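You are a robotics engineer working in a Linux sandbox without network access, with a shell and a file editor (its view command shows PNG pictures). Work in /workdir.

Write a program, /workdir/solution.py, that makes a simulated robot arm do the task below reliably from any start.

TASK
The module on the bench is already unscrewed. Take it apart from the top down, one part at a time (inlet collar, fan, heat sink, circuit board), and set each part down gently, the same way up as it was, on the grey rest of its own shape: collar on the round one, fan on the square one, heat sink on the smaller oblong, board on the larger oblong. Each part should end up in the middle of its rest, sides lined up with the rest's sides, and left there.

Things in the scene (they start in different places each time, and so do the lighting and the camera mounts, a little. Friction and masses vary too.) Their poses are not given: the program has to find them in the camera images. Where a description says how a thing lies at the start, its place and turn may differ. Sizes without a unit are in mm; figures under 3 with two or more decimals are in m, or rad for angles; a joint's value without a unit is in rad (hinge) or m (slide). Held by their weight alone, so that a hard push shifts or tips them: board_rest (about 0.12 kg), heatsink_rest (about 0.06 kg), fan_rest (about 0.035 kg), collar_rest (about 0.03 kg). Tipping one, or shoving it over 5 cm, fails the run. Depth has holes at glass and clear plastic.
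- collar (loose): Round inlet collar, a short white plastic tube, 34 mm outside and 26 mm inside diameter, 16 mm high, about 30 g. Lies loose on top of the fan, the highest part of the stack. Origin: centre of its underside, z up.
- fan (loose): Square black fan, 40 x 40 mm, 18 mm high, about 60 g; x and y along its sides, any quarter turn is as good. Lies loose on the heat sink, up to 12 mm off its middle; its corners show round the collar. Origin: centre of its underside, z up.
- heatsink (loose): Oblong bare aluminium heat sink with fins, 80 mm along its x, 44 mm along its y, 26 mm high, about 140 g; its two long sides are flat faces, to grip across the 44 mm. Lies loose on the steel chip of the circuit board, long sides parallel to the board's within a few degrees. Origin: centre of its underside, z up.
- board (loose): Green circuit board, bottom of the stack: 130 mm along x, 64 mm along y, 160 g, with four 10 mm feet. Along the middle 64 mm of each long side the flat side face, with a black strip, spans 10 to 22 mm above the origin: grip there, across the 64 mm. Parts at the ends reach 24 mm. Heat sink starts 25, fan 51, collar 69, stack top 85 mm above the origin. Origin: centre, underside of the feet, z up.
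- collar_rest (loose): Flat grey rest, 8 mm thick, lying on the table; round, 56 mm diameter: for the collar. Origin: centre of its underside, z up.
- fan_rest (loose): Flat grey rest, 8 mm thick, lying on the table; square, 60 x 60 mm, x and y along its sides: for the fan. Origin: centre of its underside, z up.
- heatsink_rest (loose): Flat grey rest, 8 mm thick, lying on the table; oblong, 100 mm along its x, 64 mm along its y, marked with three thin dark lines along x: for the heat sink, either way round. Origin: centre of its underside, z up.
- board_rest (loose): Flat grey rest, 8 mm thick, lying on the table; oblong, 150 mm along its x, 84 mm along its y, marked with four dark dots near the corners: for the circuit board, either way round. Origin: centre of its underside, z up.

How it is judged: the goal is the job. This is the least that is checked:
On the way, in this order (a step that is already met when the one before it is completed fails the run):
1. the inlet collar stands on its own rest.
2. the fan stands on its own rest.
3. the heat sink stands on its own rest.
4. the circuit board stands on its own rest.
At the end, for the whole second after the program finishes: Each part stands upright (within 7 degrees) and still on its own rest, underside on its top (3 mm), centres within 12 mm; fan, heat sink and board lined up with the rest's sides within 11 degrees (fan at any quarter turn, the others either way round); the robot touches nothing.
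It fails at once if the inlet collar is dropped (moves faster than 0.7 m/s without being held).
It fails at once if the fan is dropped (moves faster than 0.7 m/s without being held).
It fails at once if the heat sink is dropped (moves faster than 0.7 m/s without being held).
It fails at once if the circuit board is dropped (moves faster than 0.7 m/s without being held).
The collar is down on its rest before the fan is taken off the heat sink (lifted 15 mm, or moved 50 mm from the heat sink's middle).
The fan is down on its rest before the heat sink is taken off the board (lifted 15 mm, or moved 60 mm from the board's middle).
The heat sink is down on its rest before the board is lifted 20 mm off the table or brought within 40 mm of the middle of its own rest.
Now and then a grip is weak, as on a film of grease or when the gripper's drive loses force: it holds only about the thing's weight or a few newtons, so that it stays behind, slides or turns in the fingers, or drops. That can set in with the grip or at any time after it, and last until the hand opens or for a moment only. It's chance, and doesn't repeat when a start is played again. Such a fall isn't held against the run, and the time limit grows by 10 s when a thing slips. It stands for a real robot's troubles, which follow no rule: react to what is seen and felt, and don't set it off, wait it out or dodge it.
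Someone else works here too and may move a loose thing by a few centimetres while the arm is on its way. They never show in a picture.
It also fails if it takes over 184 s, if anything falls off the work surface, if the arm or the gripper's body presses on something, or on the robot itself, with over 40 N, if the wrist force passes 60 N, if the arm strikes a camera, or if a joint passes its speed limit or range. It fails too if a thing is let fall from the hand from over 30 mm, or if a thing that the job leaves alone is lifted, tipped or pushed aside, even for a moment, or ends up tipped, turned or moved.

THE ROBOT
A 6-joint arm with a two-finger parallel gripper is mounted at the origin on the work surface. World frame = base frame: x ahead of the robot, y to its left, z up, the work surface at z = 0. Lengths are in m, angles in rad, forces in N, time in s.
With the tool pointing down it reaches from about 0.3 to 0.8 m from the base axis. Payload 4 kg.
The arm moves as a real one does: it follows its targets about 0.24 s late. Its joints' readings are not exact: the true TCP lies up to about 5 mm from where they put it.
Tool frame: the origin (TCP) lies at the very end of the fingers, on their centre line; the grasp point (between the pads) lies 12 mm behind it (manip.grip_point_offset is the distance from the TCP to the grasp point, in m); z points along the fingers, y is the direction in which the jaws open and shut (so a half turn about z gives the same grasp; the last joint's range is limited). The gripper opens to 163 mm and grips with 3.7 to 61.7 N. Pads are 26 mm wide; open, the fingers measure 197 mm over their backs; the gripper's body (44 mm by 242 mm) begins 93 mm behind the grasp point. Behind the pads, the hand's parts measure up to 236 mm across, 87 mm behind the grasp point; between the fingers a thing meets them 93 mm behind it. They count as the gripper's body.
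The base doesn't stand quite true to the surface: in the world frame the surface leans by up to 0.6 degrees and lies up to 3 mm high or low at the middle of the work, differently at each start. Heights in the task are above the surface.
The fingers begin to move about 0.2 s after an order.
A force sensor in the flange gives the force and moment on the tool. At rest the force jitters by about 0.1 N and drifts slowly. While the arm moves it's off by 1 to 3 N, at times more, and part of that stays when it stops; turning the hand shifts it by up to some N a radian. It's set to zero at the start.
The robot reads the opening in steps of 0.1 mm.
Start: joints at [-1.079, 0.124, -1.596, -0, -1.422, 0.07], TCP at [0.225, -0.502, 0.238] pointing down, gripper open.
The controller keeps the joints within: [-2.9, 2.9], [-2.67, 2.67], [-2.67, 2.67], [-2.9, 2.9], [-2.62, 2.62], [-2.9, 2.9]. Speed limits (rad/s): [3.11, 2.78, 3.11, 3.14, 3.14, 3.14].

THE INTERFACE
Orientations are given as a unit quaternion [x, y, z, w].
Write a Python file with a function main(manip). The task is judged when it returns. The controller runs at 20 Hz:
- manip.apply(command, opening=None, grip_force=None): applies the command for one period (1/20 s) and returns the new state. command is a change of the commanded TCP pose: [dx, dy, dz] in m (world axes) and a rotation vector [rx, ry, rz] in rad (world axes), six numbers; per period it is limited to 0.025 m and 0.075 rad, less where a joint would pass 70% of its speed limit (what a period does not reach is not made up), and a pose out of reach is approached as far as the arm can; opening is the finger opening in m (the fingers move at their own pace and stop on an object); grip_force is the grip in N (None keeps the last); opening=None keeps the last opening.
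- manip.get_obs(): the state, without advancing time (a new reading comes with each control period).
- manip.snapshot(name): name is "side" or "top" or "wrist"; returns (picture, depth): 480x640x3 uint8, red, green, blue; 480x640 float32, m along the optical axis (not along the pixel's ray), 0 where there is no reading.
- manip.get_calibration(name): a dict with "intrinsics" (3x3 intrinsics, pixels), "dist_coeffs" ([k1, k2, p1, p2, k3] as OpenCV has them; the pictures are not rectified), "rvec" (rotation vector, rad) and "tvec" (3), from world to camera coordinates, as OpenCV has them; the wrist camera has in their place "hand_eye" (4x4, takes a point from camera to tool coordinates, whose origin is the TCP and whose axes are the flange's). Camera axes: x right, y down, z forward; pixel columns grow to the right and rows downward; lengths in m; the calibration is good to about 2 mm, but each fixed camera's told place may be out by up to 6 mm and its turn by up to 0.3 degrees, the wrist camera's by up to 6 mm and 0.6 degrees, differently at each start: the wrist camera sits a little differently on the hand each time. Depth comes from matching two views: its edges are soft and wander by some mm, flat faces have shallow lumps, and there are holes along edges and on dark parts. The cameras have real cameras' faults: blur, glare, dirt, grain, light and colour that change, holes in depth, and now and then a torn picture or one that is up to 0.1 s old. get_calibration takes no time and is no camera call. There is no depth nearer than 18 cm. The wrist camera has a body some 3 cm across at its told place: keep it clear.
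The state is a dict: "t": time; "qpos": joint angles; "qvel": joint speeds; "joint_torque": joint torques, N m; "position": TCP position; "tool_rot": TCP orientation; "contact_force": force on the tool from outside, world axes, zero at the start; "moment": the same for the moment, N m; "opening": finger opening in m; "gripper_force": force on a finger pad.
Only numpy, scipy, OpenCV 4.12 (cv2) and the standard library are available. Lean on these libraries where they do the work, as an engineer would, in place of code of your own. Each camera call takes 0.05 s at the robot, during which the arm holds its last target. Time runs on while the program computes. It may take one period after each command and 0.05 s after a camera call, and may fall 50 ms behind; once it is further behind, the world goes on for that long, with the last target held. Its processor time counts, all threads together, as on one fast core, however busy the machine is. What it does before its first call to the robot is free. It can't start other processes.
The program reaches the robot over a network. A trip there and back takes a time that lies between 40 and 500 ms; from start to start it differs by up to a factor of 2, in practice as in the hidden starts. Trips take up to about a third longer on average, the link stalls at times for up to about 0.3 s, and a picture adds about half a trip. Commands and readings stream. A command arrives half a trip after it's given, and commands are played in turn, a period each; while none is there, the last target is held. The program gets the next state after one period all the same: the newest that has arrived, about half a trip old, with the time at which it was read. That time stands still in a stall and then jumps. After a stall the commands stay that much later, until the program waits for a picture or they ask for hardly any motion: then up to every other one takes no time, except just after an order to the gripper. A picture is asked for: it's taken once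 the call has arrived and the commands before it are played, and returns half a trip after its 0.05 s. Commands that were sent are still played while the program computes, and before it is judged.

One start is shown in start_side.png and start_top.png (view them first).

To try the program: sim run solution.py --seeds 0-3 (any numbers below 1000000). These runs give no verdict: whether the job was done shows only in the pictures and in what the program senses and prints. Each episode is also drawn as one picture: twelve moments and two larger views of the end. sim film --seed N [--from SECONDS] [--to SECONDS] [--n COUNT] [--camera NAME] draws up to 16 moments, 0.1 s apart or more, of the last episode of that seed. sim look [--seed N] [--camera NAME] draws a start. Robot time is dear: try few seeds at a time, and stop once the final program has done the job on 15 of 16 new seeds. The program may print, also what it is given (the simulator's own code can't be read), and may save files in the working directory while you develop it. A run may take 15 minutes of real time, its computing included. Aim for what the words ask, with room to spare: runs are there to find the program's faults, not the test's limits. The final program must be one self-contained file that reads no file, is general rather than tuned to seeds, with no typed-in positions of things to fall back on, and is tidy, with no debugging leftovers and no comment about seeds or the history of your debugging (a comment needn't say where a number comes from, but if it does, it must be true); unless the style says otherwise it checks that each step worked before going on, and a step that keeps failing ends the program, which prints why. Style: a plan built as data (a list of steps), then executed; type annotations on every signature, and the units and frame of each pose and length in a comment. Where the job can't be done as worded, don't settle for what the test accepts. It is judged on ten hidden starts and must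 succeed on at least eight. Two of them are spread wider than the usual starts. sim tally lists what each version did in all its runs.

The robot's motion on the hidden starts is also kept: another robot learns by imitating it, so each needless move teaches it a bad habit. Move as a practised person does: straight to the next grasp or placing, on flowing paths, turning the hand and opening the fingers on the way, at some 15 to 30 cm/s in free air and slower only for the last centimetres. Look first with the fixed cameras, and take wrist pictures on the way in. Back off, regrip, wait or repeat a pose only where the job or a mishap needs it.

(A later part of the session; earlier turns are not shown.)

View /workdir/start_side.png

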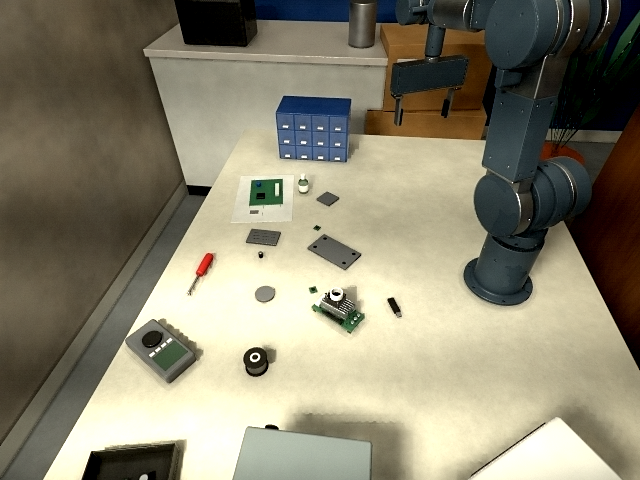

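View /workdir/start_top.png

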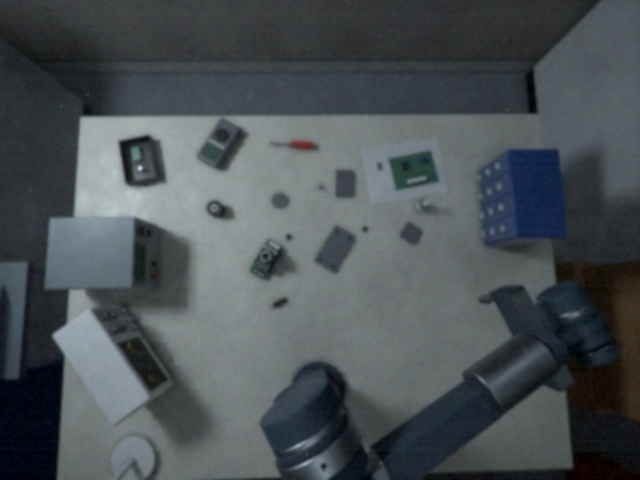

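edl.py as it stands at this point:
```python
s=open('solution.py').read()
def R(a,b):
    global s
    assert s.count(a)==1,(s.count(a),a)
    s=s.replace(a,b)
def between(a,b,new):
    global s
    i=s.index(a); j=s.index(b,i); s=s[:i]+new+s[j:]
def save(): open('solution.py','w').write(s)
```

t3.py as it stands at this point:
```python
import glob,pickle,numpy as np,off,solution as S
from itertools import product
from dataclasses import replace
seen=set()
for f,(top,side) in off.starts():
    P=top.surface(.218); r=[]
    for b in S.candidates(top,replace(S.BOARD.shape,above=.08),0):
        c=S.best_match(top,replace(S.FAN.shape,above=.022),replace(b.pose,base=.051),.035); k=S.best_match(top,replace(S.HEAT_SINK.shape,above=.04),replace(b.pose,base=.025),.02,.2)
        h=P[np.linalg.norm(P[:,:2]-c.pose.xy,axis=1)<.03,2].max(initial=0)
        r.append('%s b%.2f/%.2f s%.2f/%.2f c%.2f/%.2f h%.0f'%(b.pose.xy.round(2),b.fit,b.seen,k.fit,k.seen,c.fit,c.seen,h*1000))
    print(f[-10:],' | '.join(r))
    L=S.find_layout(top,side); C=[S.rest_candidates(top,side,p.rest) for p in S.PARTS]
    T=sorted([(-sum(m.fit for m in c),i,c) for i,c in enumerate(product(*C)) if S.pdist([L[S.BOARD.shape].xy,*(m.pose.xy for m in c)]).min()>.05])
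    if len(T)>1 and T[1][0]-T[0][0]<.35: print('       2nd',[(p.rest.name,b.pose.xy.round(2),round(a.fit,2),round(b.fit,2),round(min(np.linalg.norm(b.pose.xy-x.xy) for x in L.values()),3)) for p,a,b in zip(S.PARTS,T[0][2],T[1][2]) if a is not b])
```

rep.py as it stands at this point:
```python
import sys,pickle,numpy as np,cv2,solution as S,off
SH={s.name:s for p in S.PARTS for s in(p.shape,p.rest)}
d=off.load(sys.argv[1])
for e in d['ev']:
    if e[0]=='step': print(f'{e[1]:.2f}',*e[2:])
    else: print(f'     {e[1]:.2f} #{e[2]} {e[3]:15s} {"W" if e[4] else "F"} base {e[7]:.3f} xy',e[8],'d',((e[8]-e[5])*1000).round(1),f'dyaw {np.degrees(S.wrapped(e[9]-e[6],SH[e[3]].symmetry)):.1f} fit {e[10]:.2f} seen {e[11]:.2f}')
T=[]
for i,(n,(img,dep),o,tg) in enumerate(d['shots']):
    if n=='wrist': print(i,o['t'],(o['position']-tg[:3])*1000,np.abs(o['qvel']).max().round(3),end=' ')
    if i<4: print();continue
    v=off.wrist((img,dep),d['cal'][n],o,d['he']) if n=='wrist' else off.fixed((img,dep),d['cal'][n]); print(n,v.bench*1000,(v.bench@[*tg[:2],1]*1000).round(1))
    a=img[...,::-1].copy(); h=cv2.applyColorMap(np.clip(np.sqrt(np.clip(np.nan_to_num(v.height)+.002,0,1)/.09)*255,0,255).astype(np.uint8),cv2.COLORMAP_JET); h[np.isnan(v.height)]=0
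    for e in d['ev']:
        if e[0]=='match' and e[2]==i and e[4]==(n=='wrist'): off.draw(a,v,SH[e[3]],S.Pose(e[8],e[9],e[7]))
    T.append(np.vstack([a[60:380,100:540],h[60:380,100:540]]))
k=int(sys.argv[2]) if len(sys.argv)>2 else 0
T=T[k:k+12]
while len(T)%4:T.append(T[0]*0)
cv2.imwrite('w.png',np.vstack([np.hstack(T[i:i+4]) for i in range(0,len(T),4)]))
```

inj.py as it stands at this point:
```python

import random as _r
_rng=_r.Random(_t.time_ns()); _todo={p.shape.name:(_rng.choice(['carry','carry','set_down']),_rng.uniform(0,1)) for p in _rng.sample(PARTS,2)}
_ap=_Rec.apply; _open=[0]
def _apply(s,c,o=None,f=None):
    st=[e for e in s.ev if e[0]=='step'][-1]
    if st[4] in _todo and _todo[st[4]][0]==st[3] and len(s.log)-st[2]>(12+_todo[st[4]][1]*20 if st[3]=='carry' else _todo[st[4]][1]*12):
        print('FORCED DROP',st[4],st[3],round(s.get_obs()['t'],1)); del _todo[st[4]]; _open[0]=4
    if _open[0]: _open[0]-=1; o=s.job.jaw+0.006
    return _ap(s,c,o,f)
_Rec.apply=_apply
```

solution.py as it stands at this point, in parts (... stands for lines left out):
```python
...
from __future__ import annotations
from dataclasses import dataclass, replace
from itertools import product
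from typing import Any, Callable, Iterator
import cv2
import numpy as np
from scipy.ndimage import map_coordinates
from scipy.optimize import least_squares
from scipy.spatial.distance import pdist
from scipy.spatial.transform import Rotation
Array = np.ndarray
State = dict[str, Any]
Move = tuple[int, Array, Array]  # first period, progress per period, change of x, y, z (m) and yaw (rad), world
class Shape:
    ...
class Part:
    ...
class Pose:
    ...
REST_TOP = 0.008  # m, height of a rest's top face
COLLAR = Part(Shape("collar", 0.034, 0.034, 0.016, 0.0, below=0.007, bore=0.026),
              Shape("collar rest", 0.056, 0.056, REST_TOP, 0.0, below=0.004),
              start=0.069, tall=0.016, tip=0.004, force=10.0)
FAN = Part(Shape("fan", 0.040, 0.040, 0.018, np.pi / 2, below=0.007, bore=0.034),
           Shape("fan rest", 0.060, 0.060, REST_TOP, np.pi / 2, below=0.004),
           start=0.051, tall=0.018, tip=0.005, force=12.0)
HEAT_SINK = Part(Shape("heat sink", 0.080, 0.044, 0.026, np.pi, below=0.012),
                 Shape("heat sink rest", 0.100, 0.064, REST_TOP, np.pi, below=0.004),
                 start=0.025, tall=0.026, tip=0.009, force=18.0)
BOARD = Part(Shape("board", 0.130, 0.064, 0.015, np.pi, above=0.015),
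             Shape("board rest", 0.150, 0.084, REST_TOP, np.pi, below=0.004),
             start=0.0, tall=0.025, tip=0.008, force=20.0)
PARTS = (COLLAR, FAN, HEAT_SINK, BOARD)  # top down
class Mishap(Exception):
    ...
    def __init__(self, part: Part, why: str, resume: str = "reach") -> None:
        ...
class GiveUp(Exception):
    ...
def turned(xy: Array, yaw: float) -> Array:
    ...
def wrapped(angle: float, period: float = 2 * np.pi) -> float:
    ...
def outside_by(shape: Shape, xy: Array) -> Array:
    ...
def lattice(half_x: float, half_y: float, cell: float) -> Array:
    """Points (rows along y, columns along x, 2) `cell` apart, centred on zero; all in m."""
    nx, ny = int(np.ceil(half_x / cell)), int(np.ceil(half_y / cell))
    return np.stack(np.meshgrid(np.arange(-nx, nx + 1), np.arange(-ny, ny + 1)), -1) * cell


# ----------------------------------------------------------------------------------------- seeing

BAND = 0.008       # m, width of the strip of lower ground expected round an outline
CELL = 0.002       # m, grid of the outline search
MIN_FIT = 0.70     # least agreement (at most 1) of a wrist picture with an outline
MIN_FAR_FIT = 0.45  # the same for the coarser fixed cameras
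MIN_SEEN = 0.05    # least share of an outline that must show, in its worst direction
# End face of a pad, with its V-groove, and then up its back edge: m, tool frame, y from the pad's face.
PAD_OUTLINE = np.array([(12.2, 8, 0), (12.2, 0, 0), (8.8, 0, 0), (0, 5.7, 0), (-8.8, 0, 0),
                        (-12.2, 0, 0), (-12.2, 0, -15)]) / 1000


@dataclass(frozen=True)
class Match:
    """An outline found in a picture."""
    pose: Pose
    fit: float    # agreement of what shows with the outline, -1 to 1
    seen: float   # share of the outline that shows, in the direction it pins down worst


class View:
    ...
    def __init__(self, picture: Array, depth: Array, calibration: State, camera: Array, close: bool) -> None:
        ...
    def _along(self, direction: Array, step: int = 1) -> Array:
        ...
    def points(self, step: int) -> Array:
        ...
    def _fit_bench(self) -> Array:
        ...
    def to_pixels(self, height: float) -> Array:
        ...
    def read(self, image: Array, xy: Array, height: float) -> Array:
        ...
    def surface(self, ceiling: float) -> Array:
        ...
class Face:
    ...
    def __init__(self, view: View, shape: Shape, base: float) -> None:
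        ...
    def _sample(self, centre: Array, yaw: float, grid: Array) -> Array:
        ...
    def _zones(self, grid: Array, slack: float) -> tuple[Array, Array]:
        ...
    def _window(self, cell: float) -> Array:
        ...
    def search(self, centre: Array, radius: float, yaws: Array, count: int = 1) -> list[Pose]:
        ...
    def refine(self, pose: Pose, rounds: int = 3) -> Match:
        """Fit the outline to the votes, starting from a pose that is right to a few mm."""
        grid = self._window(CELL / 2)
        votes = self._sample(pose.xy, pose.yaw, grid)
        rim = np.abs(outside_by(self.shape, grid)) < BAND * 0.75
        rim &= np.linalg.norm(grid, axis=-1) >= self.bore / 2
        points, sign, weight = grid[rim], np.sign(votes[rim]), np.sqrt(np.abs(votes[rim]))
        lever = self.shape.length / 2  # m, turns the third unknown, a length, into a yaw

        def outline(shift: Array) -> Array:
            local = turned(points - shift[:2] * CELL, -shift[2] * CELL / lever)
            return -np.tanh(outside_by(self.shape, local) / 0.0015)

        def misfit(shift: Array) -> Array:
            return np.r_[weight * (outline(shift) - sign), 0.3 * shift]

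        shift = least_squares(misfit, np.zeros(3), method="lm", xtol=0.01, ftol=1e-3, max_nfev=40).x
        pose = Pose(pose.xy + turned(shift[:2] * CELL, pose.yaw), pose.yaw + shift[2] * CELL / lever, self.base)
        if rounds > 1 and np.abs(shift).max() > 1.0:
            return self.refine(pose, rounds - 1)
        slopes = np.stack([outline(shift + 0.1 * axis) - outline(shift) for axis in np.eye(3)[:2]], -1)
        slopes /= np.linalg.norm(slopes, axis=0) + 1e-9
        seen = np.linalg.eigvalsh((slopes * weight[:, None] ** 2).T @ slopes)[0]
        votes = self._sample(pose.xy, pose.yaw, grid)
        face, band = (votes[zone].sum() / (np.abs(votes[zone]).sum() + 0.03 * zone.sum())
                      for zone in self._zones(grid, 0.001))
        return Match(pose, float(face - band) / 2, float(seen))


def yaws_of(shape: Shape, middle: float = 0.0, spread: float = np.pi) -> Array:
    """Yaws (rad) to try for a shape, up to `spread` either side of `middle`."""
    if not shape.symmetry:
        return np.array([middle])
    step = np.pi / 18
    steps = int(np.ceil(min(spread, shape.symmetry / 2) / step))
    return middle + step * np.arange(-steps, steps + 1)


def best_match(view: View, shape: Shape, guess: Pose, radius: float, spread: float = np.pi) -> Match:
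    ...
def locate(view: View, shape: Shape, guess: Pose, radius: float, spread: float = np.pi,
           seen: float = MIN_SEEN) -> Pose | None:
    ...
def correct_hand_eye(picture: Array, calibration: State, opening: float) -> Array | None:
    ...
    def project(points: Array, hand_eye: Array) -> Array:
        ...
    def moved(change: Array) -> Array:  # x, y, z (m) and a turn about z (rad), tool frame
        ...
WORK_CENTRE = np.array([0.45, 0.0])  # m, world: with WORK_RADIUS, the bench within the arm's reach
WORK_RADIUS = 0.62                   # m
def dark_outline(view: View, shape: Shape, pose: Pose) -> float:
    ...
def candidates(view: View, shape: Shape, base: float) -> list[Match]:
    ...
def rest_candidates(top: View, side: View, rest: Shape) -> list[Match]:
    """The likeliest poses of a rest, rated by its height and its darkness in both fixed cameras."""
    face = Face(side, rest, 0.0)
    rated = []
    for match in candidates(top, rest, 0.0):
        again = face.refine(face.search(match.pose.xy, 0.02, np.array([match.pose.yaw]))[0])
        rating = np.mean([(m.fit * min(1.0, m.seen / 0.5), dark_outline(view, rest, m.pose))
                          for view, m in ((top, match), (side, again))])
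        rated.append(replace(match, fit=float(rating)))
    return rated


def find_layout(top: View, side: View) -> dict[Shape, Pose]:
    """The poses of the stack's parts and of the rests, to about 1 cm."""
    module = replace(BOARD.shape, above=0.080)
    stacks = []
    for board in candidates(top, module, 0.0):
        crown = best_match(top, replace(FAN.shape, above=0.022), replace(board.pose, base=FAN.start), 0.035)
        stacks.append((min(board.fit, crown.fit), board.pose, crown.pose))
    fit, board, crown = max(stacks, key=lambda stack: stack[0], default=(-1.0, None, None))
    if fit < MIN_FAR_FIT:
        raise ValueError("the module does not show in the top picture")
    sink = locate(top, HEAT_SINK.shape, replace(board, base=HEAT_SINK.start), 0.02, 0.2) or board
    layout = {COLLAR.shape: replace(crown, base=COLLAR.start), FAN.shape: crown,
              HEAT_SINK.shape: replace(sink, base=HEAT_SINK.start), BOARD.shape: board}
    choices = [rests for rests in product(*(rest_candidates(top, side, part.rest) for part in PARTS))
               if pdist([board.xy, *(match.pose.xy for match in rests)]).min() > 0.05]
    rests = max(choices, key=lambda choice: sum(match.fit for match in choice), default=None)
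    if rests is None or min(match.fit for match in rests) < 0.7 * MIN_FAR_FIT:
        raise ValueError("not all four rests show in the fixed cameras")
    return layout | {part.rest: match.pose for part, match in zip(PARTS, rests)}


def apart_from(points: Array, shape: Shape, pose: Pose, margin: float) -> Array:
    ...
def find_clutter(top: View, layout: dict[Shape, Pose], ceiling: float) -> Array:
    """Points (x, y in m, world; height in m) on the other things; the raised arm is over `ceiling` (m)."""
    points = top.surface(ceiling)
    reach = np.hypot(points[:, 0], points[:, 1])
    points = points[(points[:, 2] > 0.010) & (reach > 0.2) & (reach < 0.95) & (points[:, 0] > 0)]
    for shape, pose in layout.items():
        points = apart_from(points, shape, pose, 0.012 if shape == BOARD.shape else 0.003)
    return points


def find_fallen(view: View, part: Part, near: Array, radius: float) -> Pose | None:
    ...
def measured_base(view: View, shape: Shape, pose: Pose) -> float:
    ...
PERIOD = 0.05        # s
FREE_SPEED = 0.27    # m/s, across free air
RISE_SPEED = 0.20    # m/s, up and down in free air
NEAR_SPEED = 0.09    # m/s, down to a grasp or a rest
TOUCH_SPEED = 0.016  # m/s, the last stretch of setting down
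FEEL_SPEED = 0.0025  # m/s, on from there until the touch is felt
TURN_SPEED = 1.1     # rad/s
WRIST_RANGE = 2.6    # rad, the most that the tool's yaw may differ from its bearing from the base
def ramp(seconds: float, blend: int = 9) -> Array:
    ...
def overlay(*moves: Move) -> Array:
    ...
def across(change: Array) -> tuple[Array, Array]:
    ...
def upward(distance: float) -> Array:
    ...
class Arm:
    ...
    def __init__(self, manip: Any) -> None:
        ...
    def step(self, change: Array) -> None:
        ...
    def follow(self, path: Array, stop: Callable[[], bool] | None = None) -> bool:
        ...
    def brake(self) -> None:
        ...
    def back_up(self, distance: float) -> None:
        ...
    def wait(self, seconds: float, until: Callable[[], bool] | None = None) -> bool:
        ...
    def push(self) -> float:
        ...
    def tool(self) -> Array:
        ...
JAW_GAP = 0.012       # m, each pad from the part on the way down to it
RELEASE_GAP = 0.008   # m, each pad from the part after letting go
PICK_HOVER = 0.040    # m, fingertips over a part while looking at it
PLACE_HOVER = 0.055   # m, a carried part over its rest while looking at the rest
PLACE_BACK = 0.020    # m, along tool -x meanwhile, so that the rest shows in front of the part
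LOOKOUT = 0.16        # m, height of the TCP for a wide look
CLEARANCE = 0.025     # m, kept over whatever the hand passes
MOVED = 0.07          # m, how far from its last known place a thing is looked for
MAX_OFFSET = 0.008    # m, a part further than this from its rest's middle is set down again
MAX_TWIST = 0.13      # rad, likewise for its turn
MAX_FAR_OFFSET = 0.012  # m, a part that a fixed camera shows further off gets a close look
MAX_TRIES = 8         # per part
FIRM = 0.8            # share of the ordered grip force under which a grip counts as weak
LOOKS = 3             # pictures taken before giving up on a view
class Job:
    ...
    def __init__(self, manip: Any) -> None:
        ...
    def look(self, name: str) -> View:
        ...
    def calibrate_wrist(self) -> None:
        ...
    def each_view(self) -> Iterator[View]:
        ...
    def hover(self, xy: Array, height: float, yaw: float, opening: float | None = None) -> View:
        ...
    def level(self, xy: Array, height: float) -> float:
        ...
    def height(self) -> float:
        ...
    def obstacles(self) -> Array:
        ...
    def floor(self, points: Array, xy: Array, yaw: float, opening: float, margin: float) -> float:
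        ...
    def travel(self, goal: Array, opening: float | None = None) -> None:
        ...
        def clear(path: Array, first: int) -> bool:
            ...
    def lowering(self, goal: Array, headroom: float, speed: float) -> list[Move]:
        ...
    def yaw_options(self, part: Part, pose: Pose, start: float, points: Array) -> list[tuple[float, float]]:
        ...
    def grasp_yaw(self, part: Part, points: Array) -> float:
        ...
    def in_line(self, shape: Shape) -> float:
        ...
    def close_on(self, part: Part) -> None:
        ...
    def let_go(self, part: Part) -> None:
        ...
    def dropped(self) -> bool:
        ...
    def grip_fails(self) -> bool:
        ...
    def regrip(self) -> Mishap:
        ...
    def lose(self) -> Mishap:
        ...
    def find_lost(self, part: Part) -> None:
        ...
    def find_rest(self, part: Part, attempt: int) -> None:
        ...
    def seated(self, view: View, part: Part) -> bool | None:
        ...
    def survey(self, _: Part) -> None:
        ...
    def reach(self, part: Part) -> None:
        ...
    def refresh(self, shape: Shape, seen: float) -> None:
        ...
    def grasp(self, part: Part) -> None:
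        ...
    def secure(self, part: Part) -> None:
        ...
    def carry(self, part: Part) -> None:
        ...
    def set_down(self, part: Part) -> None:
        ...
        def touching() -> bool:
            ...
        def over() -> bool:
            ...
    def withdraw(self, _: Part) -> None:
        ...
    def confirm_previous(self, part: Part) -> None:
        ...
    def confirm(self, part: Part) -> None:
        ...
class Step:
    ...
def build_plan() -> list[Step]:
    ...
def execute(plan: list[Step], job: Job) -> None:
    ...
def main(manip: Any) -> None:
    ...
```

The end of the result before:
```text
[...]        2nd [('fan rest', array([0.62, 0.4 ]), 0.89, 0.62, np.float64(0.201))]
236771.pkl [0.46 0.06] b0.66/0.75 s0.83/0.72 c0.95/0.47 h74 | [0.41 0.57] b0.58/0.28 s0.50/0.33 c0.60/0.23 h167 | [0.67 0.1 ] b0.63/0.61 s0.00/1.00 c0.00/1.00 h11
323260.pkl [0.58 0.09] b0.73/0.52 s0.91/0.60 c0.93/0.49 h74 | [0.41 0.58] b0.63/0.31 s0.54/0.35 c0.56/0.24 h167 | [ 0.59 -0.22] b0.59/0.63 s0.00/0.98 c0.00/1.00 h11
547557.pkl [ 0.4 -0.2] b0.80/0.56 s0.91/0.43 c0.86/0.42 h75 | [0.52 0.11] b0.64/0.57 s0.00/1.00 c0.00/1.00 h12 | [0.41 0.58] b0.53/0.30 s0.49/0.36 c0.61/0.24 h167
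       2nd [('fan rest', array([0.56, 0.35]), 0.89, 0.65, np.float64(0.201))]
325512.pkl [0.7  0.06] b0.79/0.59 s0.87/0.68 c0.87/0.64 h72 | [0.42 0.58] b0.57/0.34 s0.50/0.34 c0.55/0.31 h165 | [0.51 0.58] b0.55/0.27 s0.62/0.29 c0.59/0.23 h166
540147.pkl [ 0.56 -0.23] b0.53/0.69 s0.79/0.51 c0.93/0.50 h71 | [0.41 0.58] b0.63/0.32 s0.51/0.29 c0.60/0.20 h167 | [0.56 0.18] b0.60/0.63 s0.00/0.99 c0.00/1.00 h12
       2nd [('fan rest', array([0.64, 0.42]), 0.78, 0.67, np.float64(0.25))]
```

```bash
cd /workdir; cat > ed8.py <<'E'
from edl import *
R('''    seen: float   # share of the outline that shows, in the direction it pins down worst
''','''    seen: float   # share of the outline that shows, in the direction it pins down worst
    cover: float  # share of the face that is seen at the right height
''')
between("        face, band = (votes[zone]","\n\ndef yaws_of",'''        face, band = (votes[zone] for zone in self._zones(grid, 0.001))
        inside, outside = (zone.sum() / (np.abs(zone).sum() + 0.03 * zone.size) for zone in (face, band))
        return Match(pose, float(inside - outside) / 2, float(seen), float(np.mean(face > 0)))
''')
R("rated.append(replace(match, fit=float(rating)))","rated.append(replace(match, fit=float(rating) * min(1.0, match.cover / 0.7)))")
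between("def find_layout","    choices = [",'''def find_stack(top: View) -> dict[Shape, Pose]:
    """The parts' poses to about 1 cm: three nested outlines, with nothing higher than the stack on them."""
    summit = COLLAR.start + COLLAR.tall + 0.010  # m, height
    high = top.surface(np.inf)
    high = high[high[:, 2] > summit]

    def laden(part: Part) -> Shape:
        return replace(part.shape, above=summit - part.start - part.shape.top)

    stacks = []
    for board in candidates(top, laden(BOARD), 0.005):  # sought a little high, so that no rest passes for it
        sink = best_match(top, laden(HEAT_SINK), replace(board.pose, base=HEAT_SINK.start), 0.02, 0.2)
        fan = best_match(top, laden(FAN), replace(board.pose, base=FAN.start), 0.035)
        if np.sum(np.linalg.norm(high[:, :2] - fan.pose.xy, axis=1) < 0.04) < 5:
            stacks.append((np.mean([m.fit * min(1.0, m.cover / 0.7) for m in (board, sink, fan)]),
                           board.pose, sink.pose, fan.pose))
    if not stacks or max(stack[0] for stack in stacks) < MIN_FAR_FIT:
        raise ValueError("the module does not show in the top picture")
    _, *poses = max(stacks, key=lambda stack: stack[0])
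    return {part.shape: replace(pose, base=part.start) for part, pose in zip(reversed(PARTS), (*poses, poses[-1]))}


def find_layout(top: View, side: View) -> dict[Shape, Pose]:
    """The poses of the stack's parts and of the rests, to about 1 cm."""
    layout = find_stack(top)
    board = layout[BOARD.shape]
''')
R('''    for shape, pose in layout.items():
        points = apart_from(points, shape, pose, 0.012 if shape == BOARD.shape else 0.003)
    return points
''','''    for shape, pose in layout.items():
        points = apart_from(points, shape, pose, 0.012 if shape == BOARD.shape else 0.003)
    return points
''')
save()
E
python3 ed8.py; cat > t3.py <<'E'
import glob,pickle,numpy as np,off,solution as S,time
from itertools import product
from dataclasses import replace
for f,(top,side) in off.starts():
    r=[]
    for b in S.candidates(top,replace(S.BOARD.shape,above=.08),0.005):
        c=S.best_match(top,replace(S.FAN.shape,above=.026),replace(b.pose,base=.051),.035); k=S.best_match(top,replace(S.HEAT_SINK.shape,above=.044),replace(b.pose,base=.025),.02,.2)
        r.append('%.2f'%np.mean([m.fit*min(1,m.cover/.7) for m in(b,c,k)]))
    t=time.process_time();L=S.find_layout(top,side);t=time.process_time()-t; C=[S.rest_candidates(top,side,p.rest) for p in S.PARTS]
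    T=sorted([(-sum(m.fit for m in c),i,c) for i,c in enumerate(product(*C)) if S.pdist([L[S.BOARD.shape].xy,*(m.pose.xy for m in c)]).min()>.05])
    print(f[-10:],r,L[S.BOARD.shape].xy.round(2),'rests',[round(m.fit,2) for m in T[0][2]],'cover %.2f'%min(m.cover for m in T[0][2]),'margin %.2f'%(T[1][0]-T[0][0]),'%.2f s'%t)
E
python3 t3.py
```

```text
888141.pkl ['0.89', '0.51', '0.51'] [0.57 0.18] rests [0.85, 0.83, 0.68, 0.7] cover 0.90 margin 0.70 1.11 s
957846.pkl ['0.90', '0.52', '0.50'] [ 0.41 -0.19] rests [0.86, 0.73, 0.82, 0.88] cover 0.79 margin 0.37 1.09 s
813715.pkl ['0.89', '0.51', '0.33'] [0.46 0.1 ] rests [0.72, 0.92, 0.79, 0.81] cover 0.73 margin 0.61 1.08 s
373131.pkl ['0.85', '0.48', '0.49'] [0.51 0.23] rests [0.88, 0.79, 0.85, 0.86] cover 0.94 margin 0.63 1.21 s
319292.pkl ['0.86', '0.49', '0.31'] [ 0.65 -0.13] rests [0.77, 0.88, 0.81, 0.94] cover 0.90 margin 0.60 1.06 s
980185.pkl ['0.81', '0.52'] [0.57 0.33] rests [0.85, 0.94, 0.82, 0.92] cover 0.81 margin 0.53 1.07 s
836962.pkl ['0.89', '0.51', '0.51'] [0.57 0.18] rests [0.68, 0.81, 0.8, 0.74] cover 0.90 margin 0.69 1.09 s
899311.pkl ['0.90', '0.52', '0.50'] [ 0.41 -0.19] rests [0.87, 0.71, 0.79, 0.87] cover 0.79 margin 0.39 1.14 s
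358139.pkl ['0.89', '0.51', '0.33'] [0.46 0.1 ] rests [0.81, 0.85, 0.87, 0.7] cover 0.73 margin 0.68 1.10 s
287679.pkl ['0.89', '0.51', '0.51'] [0.57 0.18] rests [0.68, 0.81, 0.8, 0.74] cover 0.90 margin 0.69 1.12 s
385117.pkl ['0.89', '0.51', '0.33'] [0.46 0.1 ] rests [0.81, 0.85, 0.87, 0.7] cover 0.73 margin 0.68 1.07 s
982387.pkl ['0.85', '0.48', '0.49'] [0.51 0.23] rests [0.81, 0.78, 0.82, 0.87] cover 0.94 margin 0.63 1.22 s
343556.pkl ['0.90', '0.52', '0.50'] [ 0.41 -0.19] rests [0.88, 0.71, 0.79, 0.87] cover 0.79 margin 0.42 1.14 s
185818.pkl ['0.89', '0.51', '0.53'] [ 0.55 -0.01] rests [0.89, 0.8, 0.79, 0.76] cover 0.82 margin 0.55 1.14 s
334718.pkl ['0.86', '0.49', '0.31'] [ 0.65 -0.13] rests [0.81, 0.79, 0.8, 0.93] cover 0.90 margin 0.61 1.12 s
988678.pkl ['0.81', '0.52'] [0.57 0.33] rests [0.89, 0.92, 0.84, 0.91] cover 0.80 margin 0.60 1.06 s
791068.pkl ['0.90', '0.54', '0.52'] [ 0.57 -0.08] rests [0.79, 0.89, 0.91, 0.93] cover 0.76 margin 0.56 1.02 s
416534.pkl ['0.91', '0.49', '0.49'] [ 0.63 -0.18] rests [0.88, 0.71, 0.89, 0.86] cover 0.86 margin 0.46 1.18 s
300506.pkl ['0.90', '0.48', '0.51'] [ 0.5  -0.07] rests [0.73, 0.93, 0.51, 0.9] cover 0.78 margin 0.62 1.13 s
421782.pkl ['0.89', '0.47', '0.45'] [ 0.44 -0.24] rests [0.95, 0.88, 0.92, 0.8] cover 0.93 margin 0.53 1.04 s
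945138.pkl ['0.89', '0.53', '0.52'] [0.5  0.06] rests [0.83, 0.81, 0.73, 0.89] cover 0.90 margin 0.56 1.04 s
408304.pkl ['0.86', '0.46', '0.53'] [0.48 0.24] rests [0.74, 0.86, 0.75, 0.71] cover 0.83 margin 0.69 1.02 s
254434.pkl ['0.89', '0.49', '0.50'] [ 0.57 -0.12] rests [0.8, 0.73, 0.92, 0.89] cover 0.89 margin 0.18 1.00 s
391935.pkl ['0.91', '0.56', '0.53'] [0.42 0.01] rests [0.83, 0.89, 0.83, 0.89] cover 0.86 margin 0.60 1.09 s
236771.pkl ['0.89', '0.50', '0.48'] [0.46 0.06] rests [0.9, 0.71, 0.85, 0.72] cover 0.79 margin 0.44 1.03 s
323260.pkl ['0.92', '0.53', '0.54'] [0.58 0.09] rests [0.91, 0.88, 0.82, 0.89] cover 0.91 margin 0.36 0.98 s
547557.pkl ['0.89', '0.50', '0.33'] [ 0.4 -0.2] rests [0.92, 0.89, 0.85, 0.79] cover 0.91 margin 0.71 1.10 s
325512.pkl ['0.88', '0.52', '0.53'] [0.7  0.06] rests [0.73, 0.8, 0.6, 0.66] cover 0.84 margin 0.41 1.01 s
540147.pkl ['0.85', '0.50', '0.54'] [ 0.56 -0.23] rests [0.92, 0.78, 0.9, 0.88] cover 0.89 margin 0.58 1.04 s
```

```bash
cd /workdir; cat > pl.py <<'E'
import pickle,sys,numpy as np,cv2
from scipy.spatial.transform import Rotation as Ro
d=pickle.load(open(sys.argv[1],'rb')); O=sorted([l[3] for l in d['log']]+[s[2] for s in d['shots']],key=lambda o:o['t'])
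t,i=np.unique([o['t'] for o in O],return_index=True); O=[O[k] for k in i]; P=np.array([o['position'] for o in O]); v=np.linalg.norm(np.gradient(P,t,axis=0),axis=1)
im=np.full((1000,1600,3),255,np.uint8)
def pl(x,y,c): cv2.polylines(im,[np.c_[x,y].astype(np.int32)],False,c,1,cv2.LINE_AA)
x=t/t[-1]*1590; pl(x,250-v*800,(0,0,255)); pl(x,500-P[:,2]*1000,(255,0,0)); pl(x,500-np.array([o['opening'] for o in O])*1000,(0,150,0)); pl(x,620-30*np.array([o['qpos'][0]-o['qpos'][5] for o in O]),(0,0,0))
pl(700-P[:,1]*1200,990-P[:,2]*1200,(0,0,0)); cv2.imwrite('w.png',im); print(v.max(),t[-1],np.sum(np.diff(t)[v[1:]<.005]))
E
python3 pl.py rec/r22547804323260.pkl
python3 - <<'E'
s=open('inj.py').read()
s=s.replace("    return _ap(s,c,o,f)","    r=_ap(s,c,o,f)\n    if s.job.held and st[3] in('carry','set_down') and o!=None and o<s.job.jaw+0.007 and r['opening']>s.job.jaw+0.002 and r['gripper_force']==0: r=dict(r,opening=s.job.jaw-0.01)\n    return r")
open('inj.py','w').write(s)
E
cat solution.py tail.py inj.py > drop.py; sim run drop.py --seeds 19-22 | grep -v "deg off"
```

View /workdir/w.png

```text
0.2698602055342135 44.4667 14.241700000000007
seed 19: ran (22.78 s, 1.77 s of it while the program computed)
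  peaks (forces smoothed over 0.04 s; joint_speed as a share of its limit): {'wrist_N': 7.35, 'joint_speed': 0.35}
  printed:
    /workdir/rec/r22817912487960.pkl
    FORCED DROP collar carry 7.3
    8.0 s, collar: it slipped out of the fingers
    10.9 s, collar: there is no room for the fingers beside it
    13.7 s, collar: there is no room for the fingers beside it
    15.2 s, collar: there is no room for the fingers beside it
    16.4 s, collar: there is no room for the fingers beside it
    17.5 s, collar: there is no room for the fingers beside it
    18.9 s, collar: there is no room for the fingers beside it
    21.1 s, collar: there is no room for the fingers beside it
    stopped: 8 tries failed, the last with the collar: there is no room for the fingers beside it
seed 20: ran (59.81 s, 2.12 s of it while the program computed)
  peaks (forces smoothed over 0.04 s; joint_speed as a share of its limit): {'wrist_N': 18.02, 'joint_speed': 0.41}; upsets: ['collar_rest was moved 26 mm at 4.3 s']
  printed:
    /workdir/rec/r22818605015799.pkl
    FORCED DROP collar set_down 9.4
    10.1 s, collar: it slipped out of the fingers
    FORCED DROP fan set_down 25.5
    26.2 s, fan: it slipped out of the fingers
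    done: all four parts stand on their rests
seed 21: ran (62.09 s, 1.97 s of it while the program computed)
  peaks (forces smoothed over 0.04 s; joint_speed as a share of its limit): {'wrist_N': 10.26, 'joint_speed': 0.35}
  printed:
    /workdir/rec/r22818437887129.pkl
    FORCED DROP collar set_down 10.3
    11.0 s, collar: it slipped out of the fingers
    FORCED DROP board carry 48.4
    49.1 s, board: it slipped out of the fingers
    done: all four parts stand on their rests
seed 22: ran (97.78 s, 2.91 s of it while the program computed)
  peaks (forces smoothed over 0.04 s; joint_speed as a share of its limit): {'wrist_N': 14.59, 'joint_speed': 0.45}
  printed:
    /workdir/rec/r22818645148506.pkl
    FORCED DROP collar carry 9.0
    9.8 s, collar: it slipped out of the fingers
    FORCED DROP fan carry 27.4
    28.2 s, fan: it slipped out of the fingers
    54.4 s, heat sink: it is off the middle of its rest
    60.2 s, heat sink: it is off the middle of its rest
    66.1 s, heat sink: it is off the middle of its rest
    72.5 s, heat sink: it is off the middle of its rest
    78.4 s, heat sink: it is off the middle of its rest
    84.3 s, heat sink: it is off the middle of its rest
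    90.2 s, heat sink: it is off the middle of its rest
    96.1 s, heat sink: it is off the middle of its rest
    stopped: 8 tries failed, the last with the heat sink: it is off the middle of its rest
seed 19 drawn, picture: /workdir/pics/film_37_19.png
seed 20 drawn, picture: /workdir/pics/film_37_20.png
seed 21 drawn, picture: /workdir/pics/film_37_21.png
seed 22 drawn, picture: /workdir/pics/film_37_22.png
4 run
```

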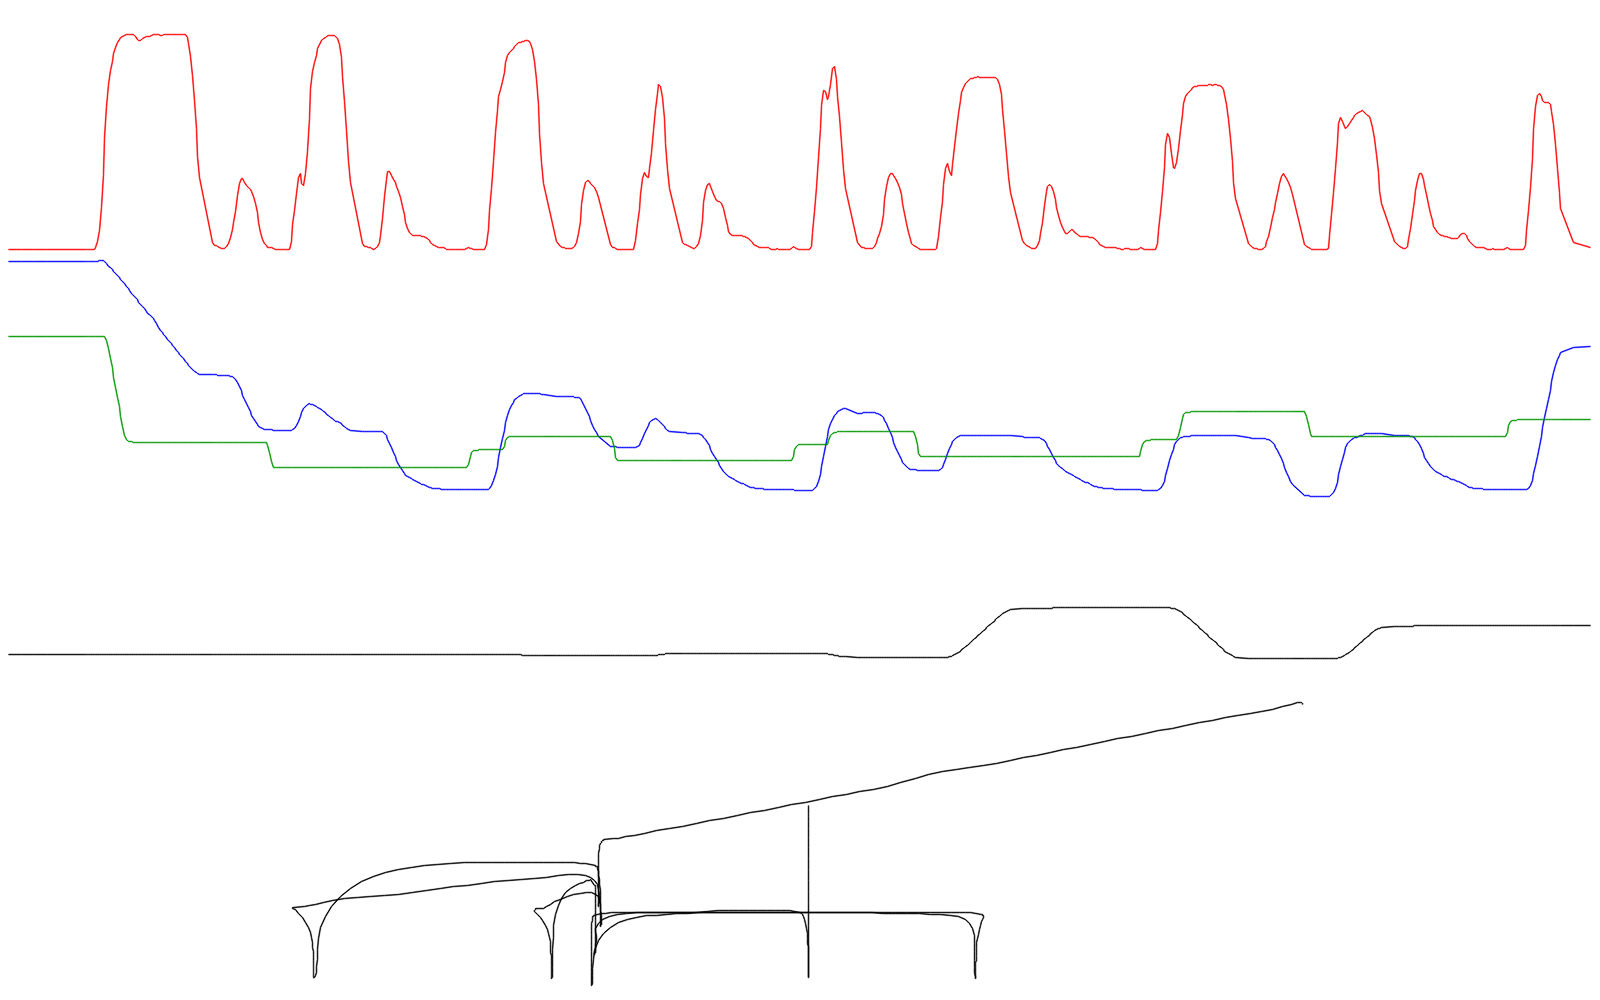

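```bash
cd /workdir; python3 rep.py rec/r22818645148506.pkl 12 | awk '$1>50 && $1<61'; cp w.png w1.png;  python3 rep.py rec/r22817912487960.pkl | grep -E "collar  .*0\.[6-9]. seen"; python3 -c "
import cv2,numpy as np
cv2.imwrite('w.png',np.vstack([cv2.imread('w.png')[:640],cv2.imread('w1.png')[:1280]]))"
```

View /workdir/w.png

```text
50.55 826 reach board
     53.13 #16 board           W base 0.000 xy [0.565 0.015] d [-0.8 -0.1] dyaw 0.3 fit 0.93 seen 0.66
     53.21 #16 board rest      W base 0.000 xy [0.602 0.147] d [-0.9  8.1] dyaw -1.7 fit 0.96 seen 0.71
53.21 868 grasp board
54.36 891 confirm_previous board
54.36 891 confirm heat sink
     54.36 #16 heat sink rest  W base 0.000 xy [ 0.634 -0.228] d [-3.8  3.6] dyaw 2.3 fit 0.76 seen 0.32
     54.36 #16 heat sink       W base 0.008 xy [ 0.615 -0.232] d [-18.7  -4.2] dyaw -86.5 fit 0.81 seen 0.29
54.36 891 reach heat sink
     56.84 #17 heat sink       W base 0.008 xy [ 0.637 -0.235] d [22.5 -2.7] dyaw 85.9 fit 0.85 seen 0.65
     56.89 #17 heat sink rest  W base 0.000 xy [ 0.636 -0.232] d [ 1.9 -4.7] dyaw -0.9 fit 0.90 seen 0.64
     56.89 #17 heat sink       W base 0.008 xy [ 0.637 -0.234] d [ 1.9 -2.1] dyaw 0.2 fit 0.85 seen 0.69
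56.89 931 reach board
     59.02 #18 board           W base 0.000 xy [0.565 0.016] d [-0.1  0.9] dyaw -0.6 fit 0.93 seen 0.68
     59.10 #18 board rest      W base 0.000 xy [0.604 0.147] d [1.3 0.4] dyaw -0.7 fit 0.96 seen 0.71
59.10 964 grasp board
60.25 987 confirm_previous board
60.25 987 confirm heat sink
     60.25 #18 heat sink rest  W base 0.000 xy [ 0.631 -0.228] d [-4.6  4.9] dyaw 0.3 fit 0.76 seen 0.31
     60.25 #18 heat sink       W base 0.008 xy [ 0.613 -0.232] d [-18.3  -4.3] dyaw -85.2 fit 0.75 seen 0.33
60.25 987 reach heat sink
     4.96 #4 collar          W base 0.069 xy [ 0.557 -0.226] d [ 1.5 -2. ] dyaw 0.0 fit 0.96 seen 0.51
     9.38 #5 collar          W base 0.000 xy [ 0.548 -0.185] d [6.  1.3] dyaw 0.0 fit 0.76 seen 0.35
     9.38 #5 collar          W base 0.008 xy [ 0.565 -0.256] d [ 23.  -69.2] dyaw 0.0 fit 0.65 seen 0.20
     9.38 #5 collar          W base 0.012 xy [ 0.544 -0.21 ] d [  2.1 -23.5] dyaw 0.0 fit 0.72 seen 0.08
     9.38 #5 collar          W base 0.016 xy [ 0.547 -0.21 ] d [  4.7 -23.7] dyaw 0.0 fit 0.69 seen 0.10
     9.38 #5 collar          W base 0.020 xy [ 0.547 -0.21 ] d [  5.3 -24.2] dyaw 0.0 fit 0.73 seen 0.11
     9.43 #5 collar          W base 0.024 xy [ 0.535 -0.26 ] d [ -6.7 -73.9] dyaw 0.0 fit 0.72 seen 0.20
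     10.86 #6 collar          W base 0.000 xy [ 0.58  -0.194] d [31.8 -8.9] dyaw 0.0 fit 0.74 seen 0.31
     13.73 #7 collar          W base 0.008 xy [ 0.572 -0.216] d [ -7.9 -22.5] dyaw 0.0 fit 0.70 seen 0.24
     15.23 #9 collar          W base 0.000 xy [ 0.548 -0.182] d [-24.1  34.1] dyaw 0.0 fit 0.71 seen 0.38
     15.23 #9 collar          W base 0.004 xy [ 0.518 -0.273] d [-54.4 -56.6] dyaw 0.0 fit 0.68 seen 0.02
     15.23 #9 collar          W base 0.016 xy [ 0.562 -0.21 ] d [-10.4   6. ] dyaw 0.0 fit 0.73 seen 0.22
     15.23 #9 collar          W base 0.020 xy [ 0.561 -0.21 ] d [-10.7   6.3] dyaw 0.0 fit 0.64 seen 0.17
     15.23 #9 collar          W base 0.024 xy [ 0.561 -0.212] d [-11.2   4.5] dyaw 0.0 fit 0.72 seen 0.17
     15.23 #9 collar          W base 0.028 xy [ 0.561 -0.212] d [-11.4   4.6] dyaw 0.0 fit 0.71 seen 0.24
     15.23 #9 collar          W base 0.032 xy [ 0.561 -0.212] d [-10.8   4.2] dyaw 0.0 fit 0.70 seen 0.28
     15.23 #9 collar          W base 0.036 xy [ 0.562 -0.213] d [-10.5   3.5] dyaw 0.0 fit 0.61 seen 0.24
     16.41 #10 collar          W base 0.019 xy [ 0.562 -0.209] d [0.  0.9] dyaw 0.0 fit 0.76 seen 0.15
     17.48 #11 collar          W base 0.019 xy [ 0.562 -0.21 ] d [ 0.1 -0.9] dyaw 0.0 fit 0.73 seen 0.17
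     18.56 #12 collar          W base 0.022 xy [ 0.558 -0.209] d [-3.6  0.9] dyaw 0.0 fit 0.62 seen 0.13
     18.88 #13 collar          W base 0.000 xy [ 0.548 -0.182] d [-14.   28.1] dyaw 0.0 fit 0.71 seen 0.37
     18.88 #13 collar          W base 0.016 xy [ 0.562 -0.21 ] d [-0.2 -0. ] dyaw 0.0 fit 0.75 seen 0.15
     18.88 #13 collar          W base 0.020 xy [ 0.558 -0.209] d [-3.7  1.8] dyaw 0.0 fit 0.67 seen 0.15
     18.93 #13 collar          W base 0.032 xy [ 0.531 -0.258] d [-31.1 -47.4] dyaw 0.0 fit 0.81 seen 0.03
     20.82 #14 collar          W base 0.007 xy [ 0.536 -0.213] d [-12.  -30.8] dyaw 0.0 fit 0.60 seen 0.20
     21.15 #15 collar          W base 0.000 xy [ 0.546 -0.183] d [-1.6 -0.6] dyaw 0.0 fit 0.66 seen 0.49
     21.15 #15 collar          W base 0.008 xy [ 0.539 -0.208] d [ -8.3 -25.9] dyaw 0.0 fit 0.72 seen 0.19
     21.15 #15 collar          W base 0.012 xy [ 0.544 -0.208] d [ -3.5 -25.5] dyaw 0.0 fit 0.75 seen 0.20
     21.15 #15 collar          W base 0.016 xy [ 0.549 -0.208] d [  1.4 -25.3] dyaw 0.0 fit 0.73 seen 0.15
     21.15 #15 collar          W base 0.020 xy [ 0.549 -0.207] d [  1.  -24.7] dyaw 0.0 fit 0.71 seen 0.16
     21.15 #15 collar          W base 0.028 xy [ 0.547 -0.268] d [ -0.5 -85.4] dyaw 0.0 fit 0.69 seen 0.12
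     21.15 #15 collar          W base 0.032 xy [ 0.549 -0.266] d [  1.  -83.3] dyaw 0.0 fit 0.75 seen 0.19
     21.20 #15 collar          W base 0.036 xy [ 0.549 -0.262] d [  1.6 -79.3] dyaw 0.0 fit 0.71 seen 0.18
```

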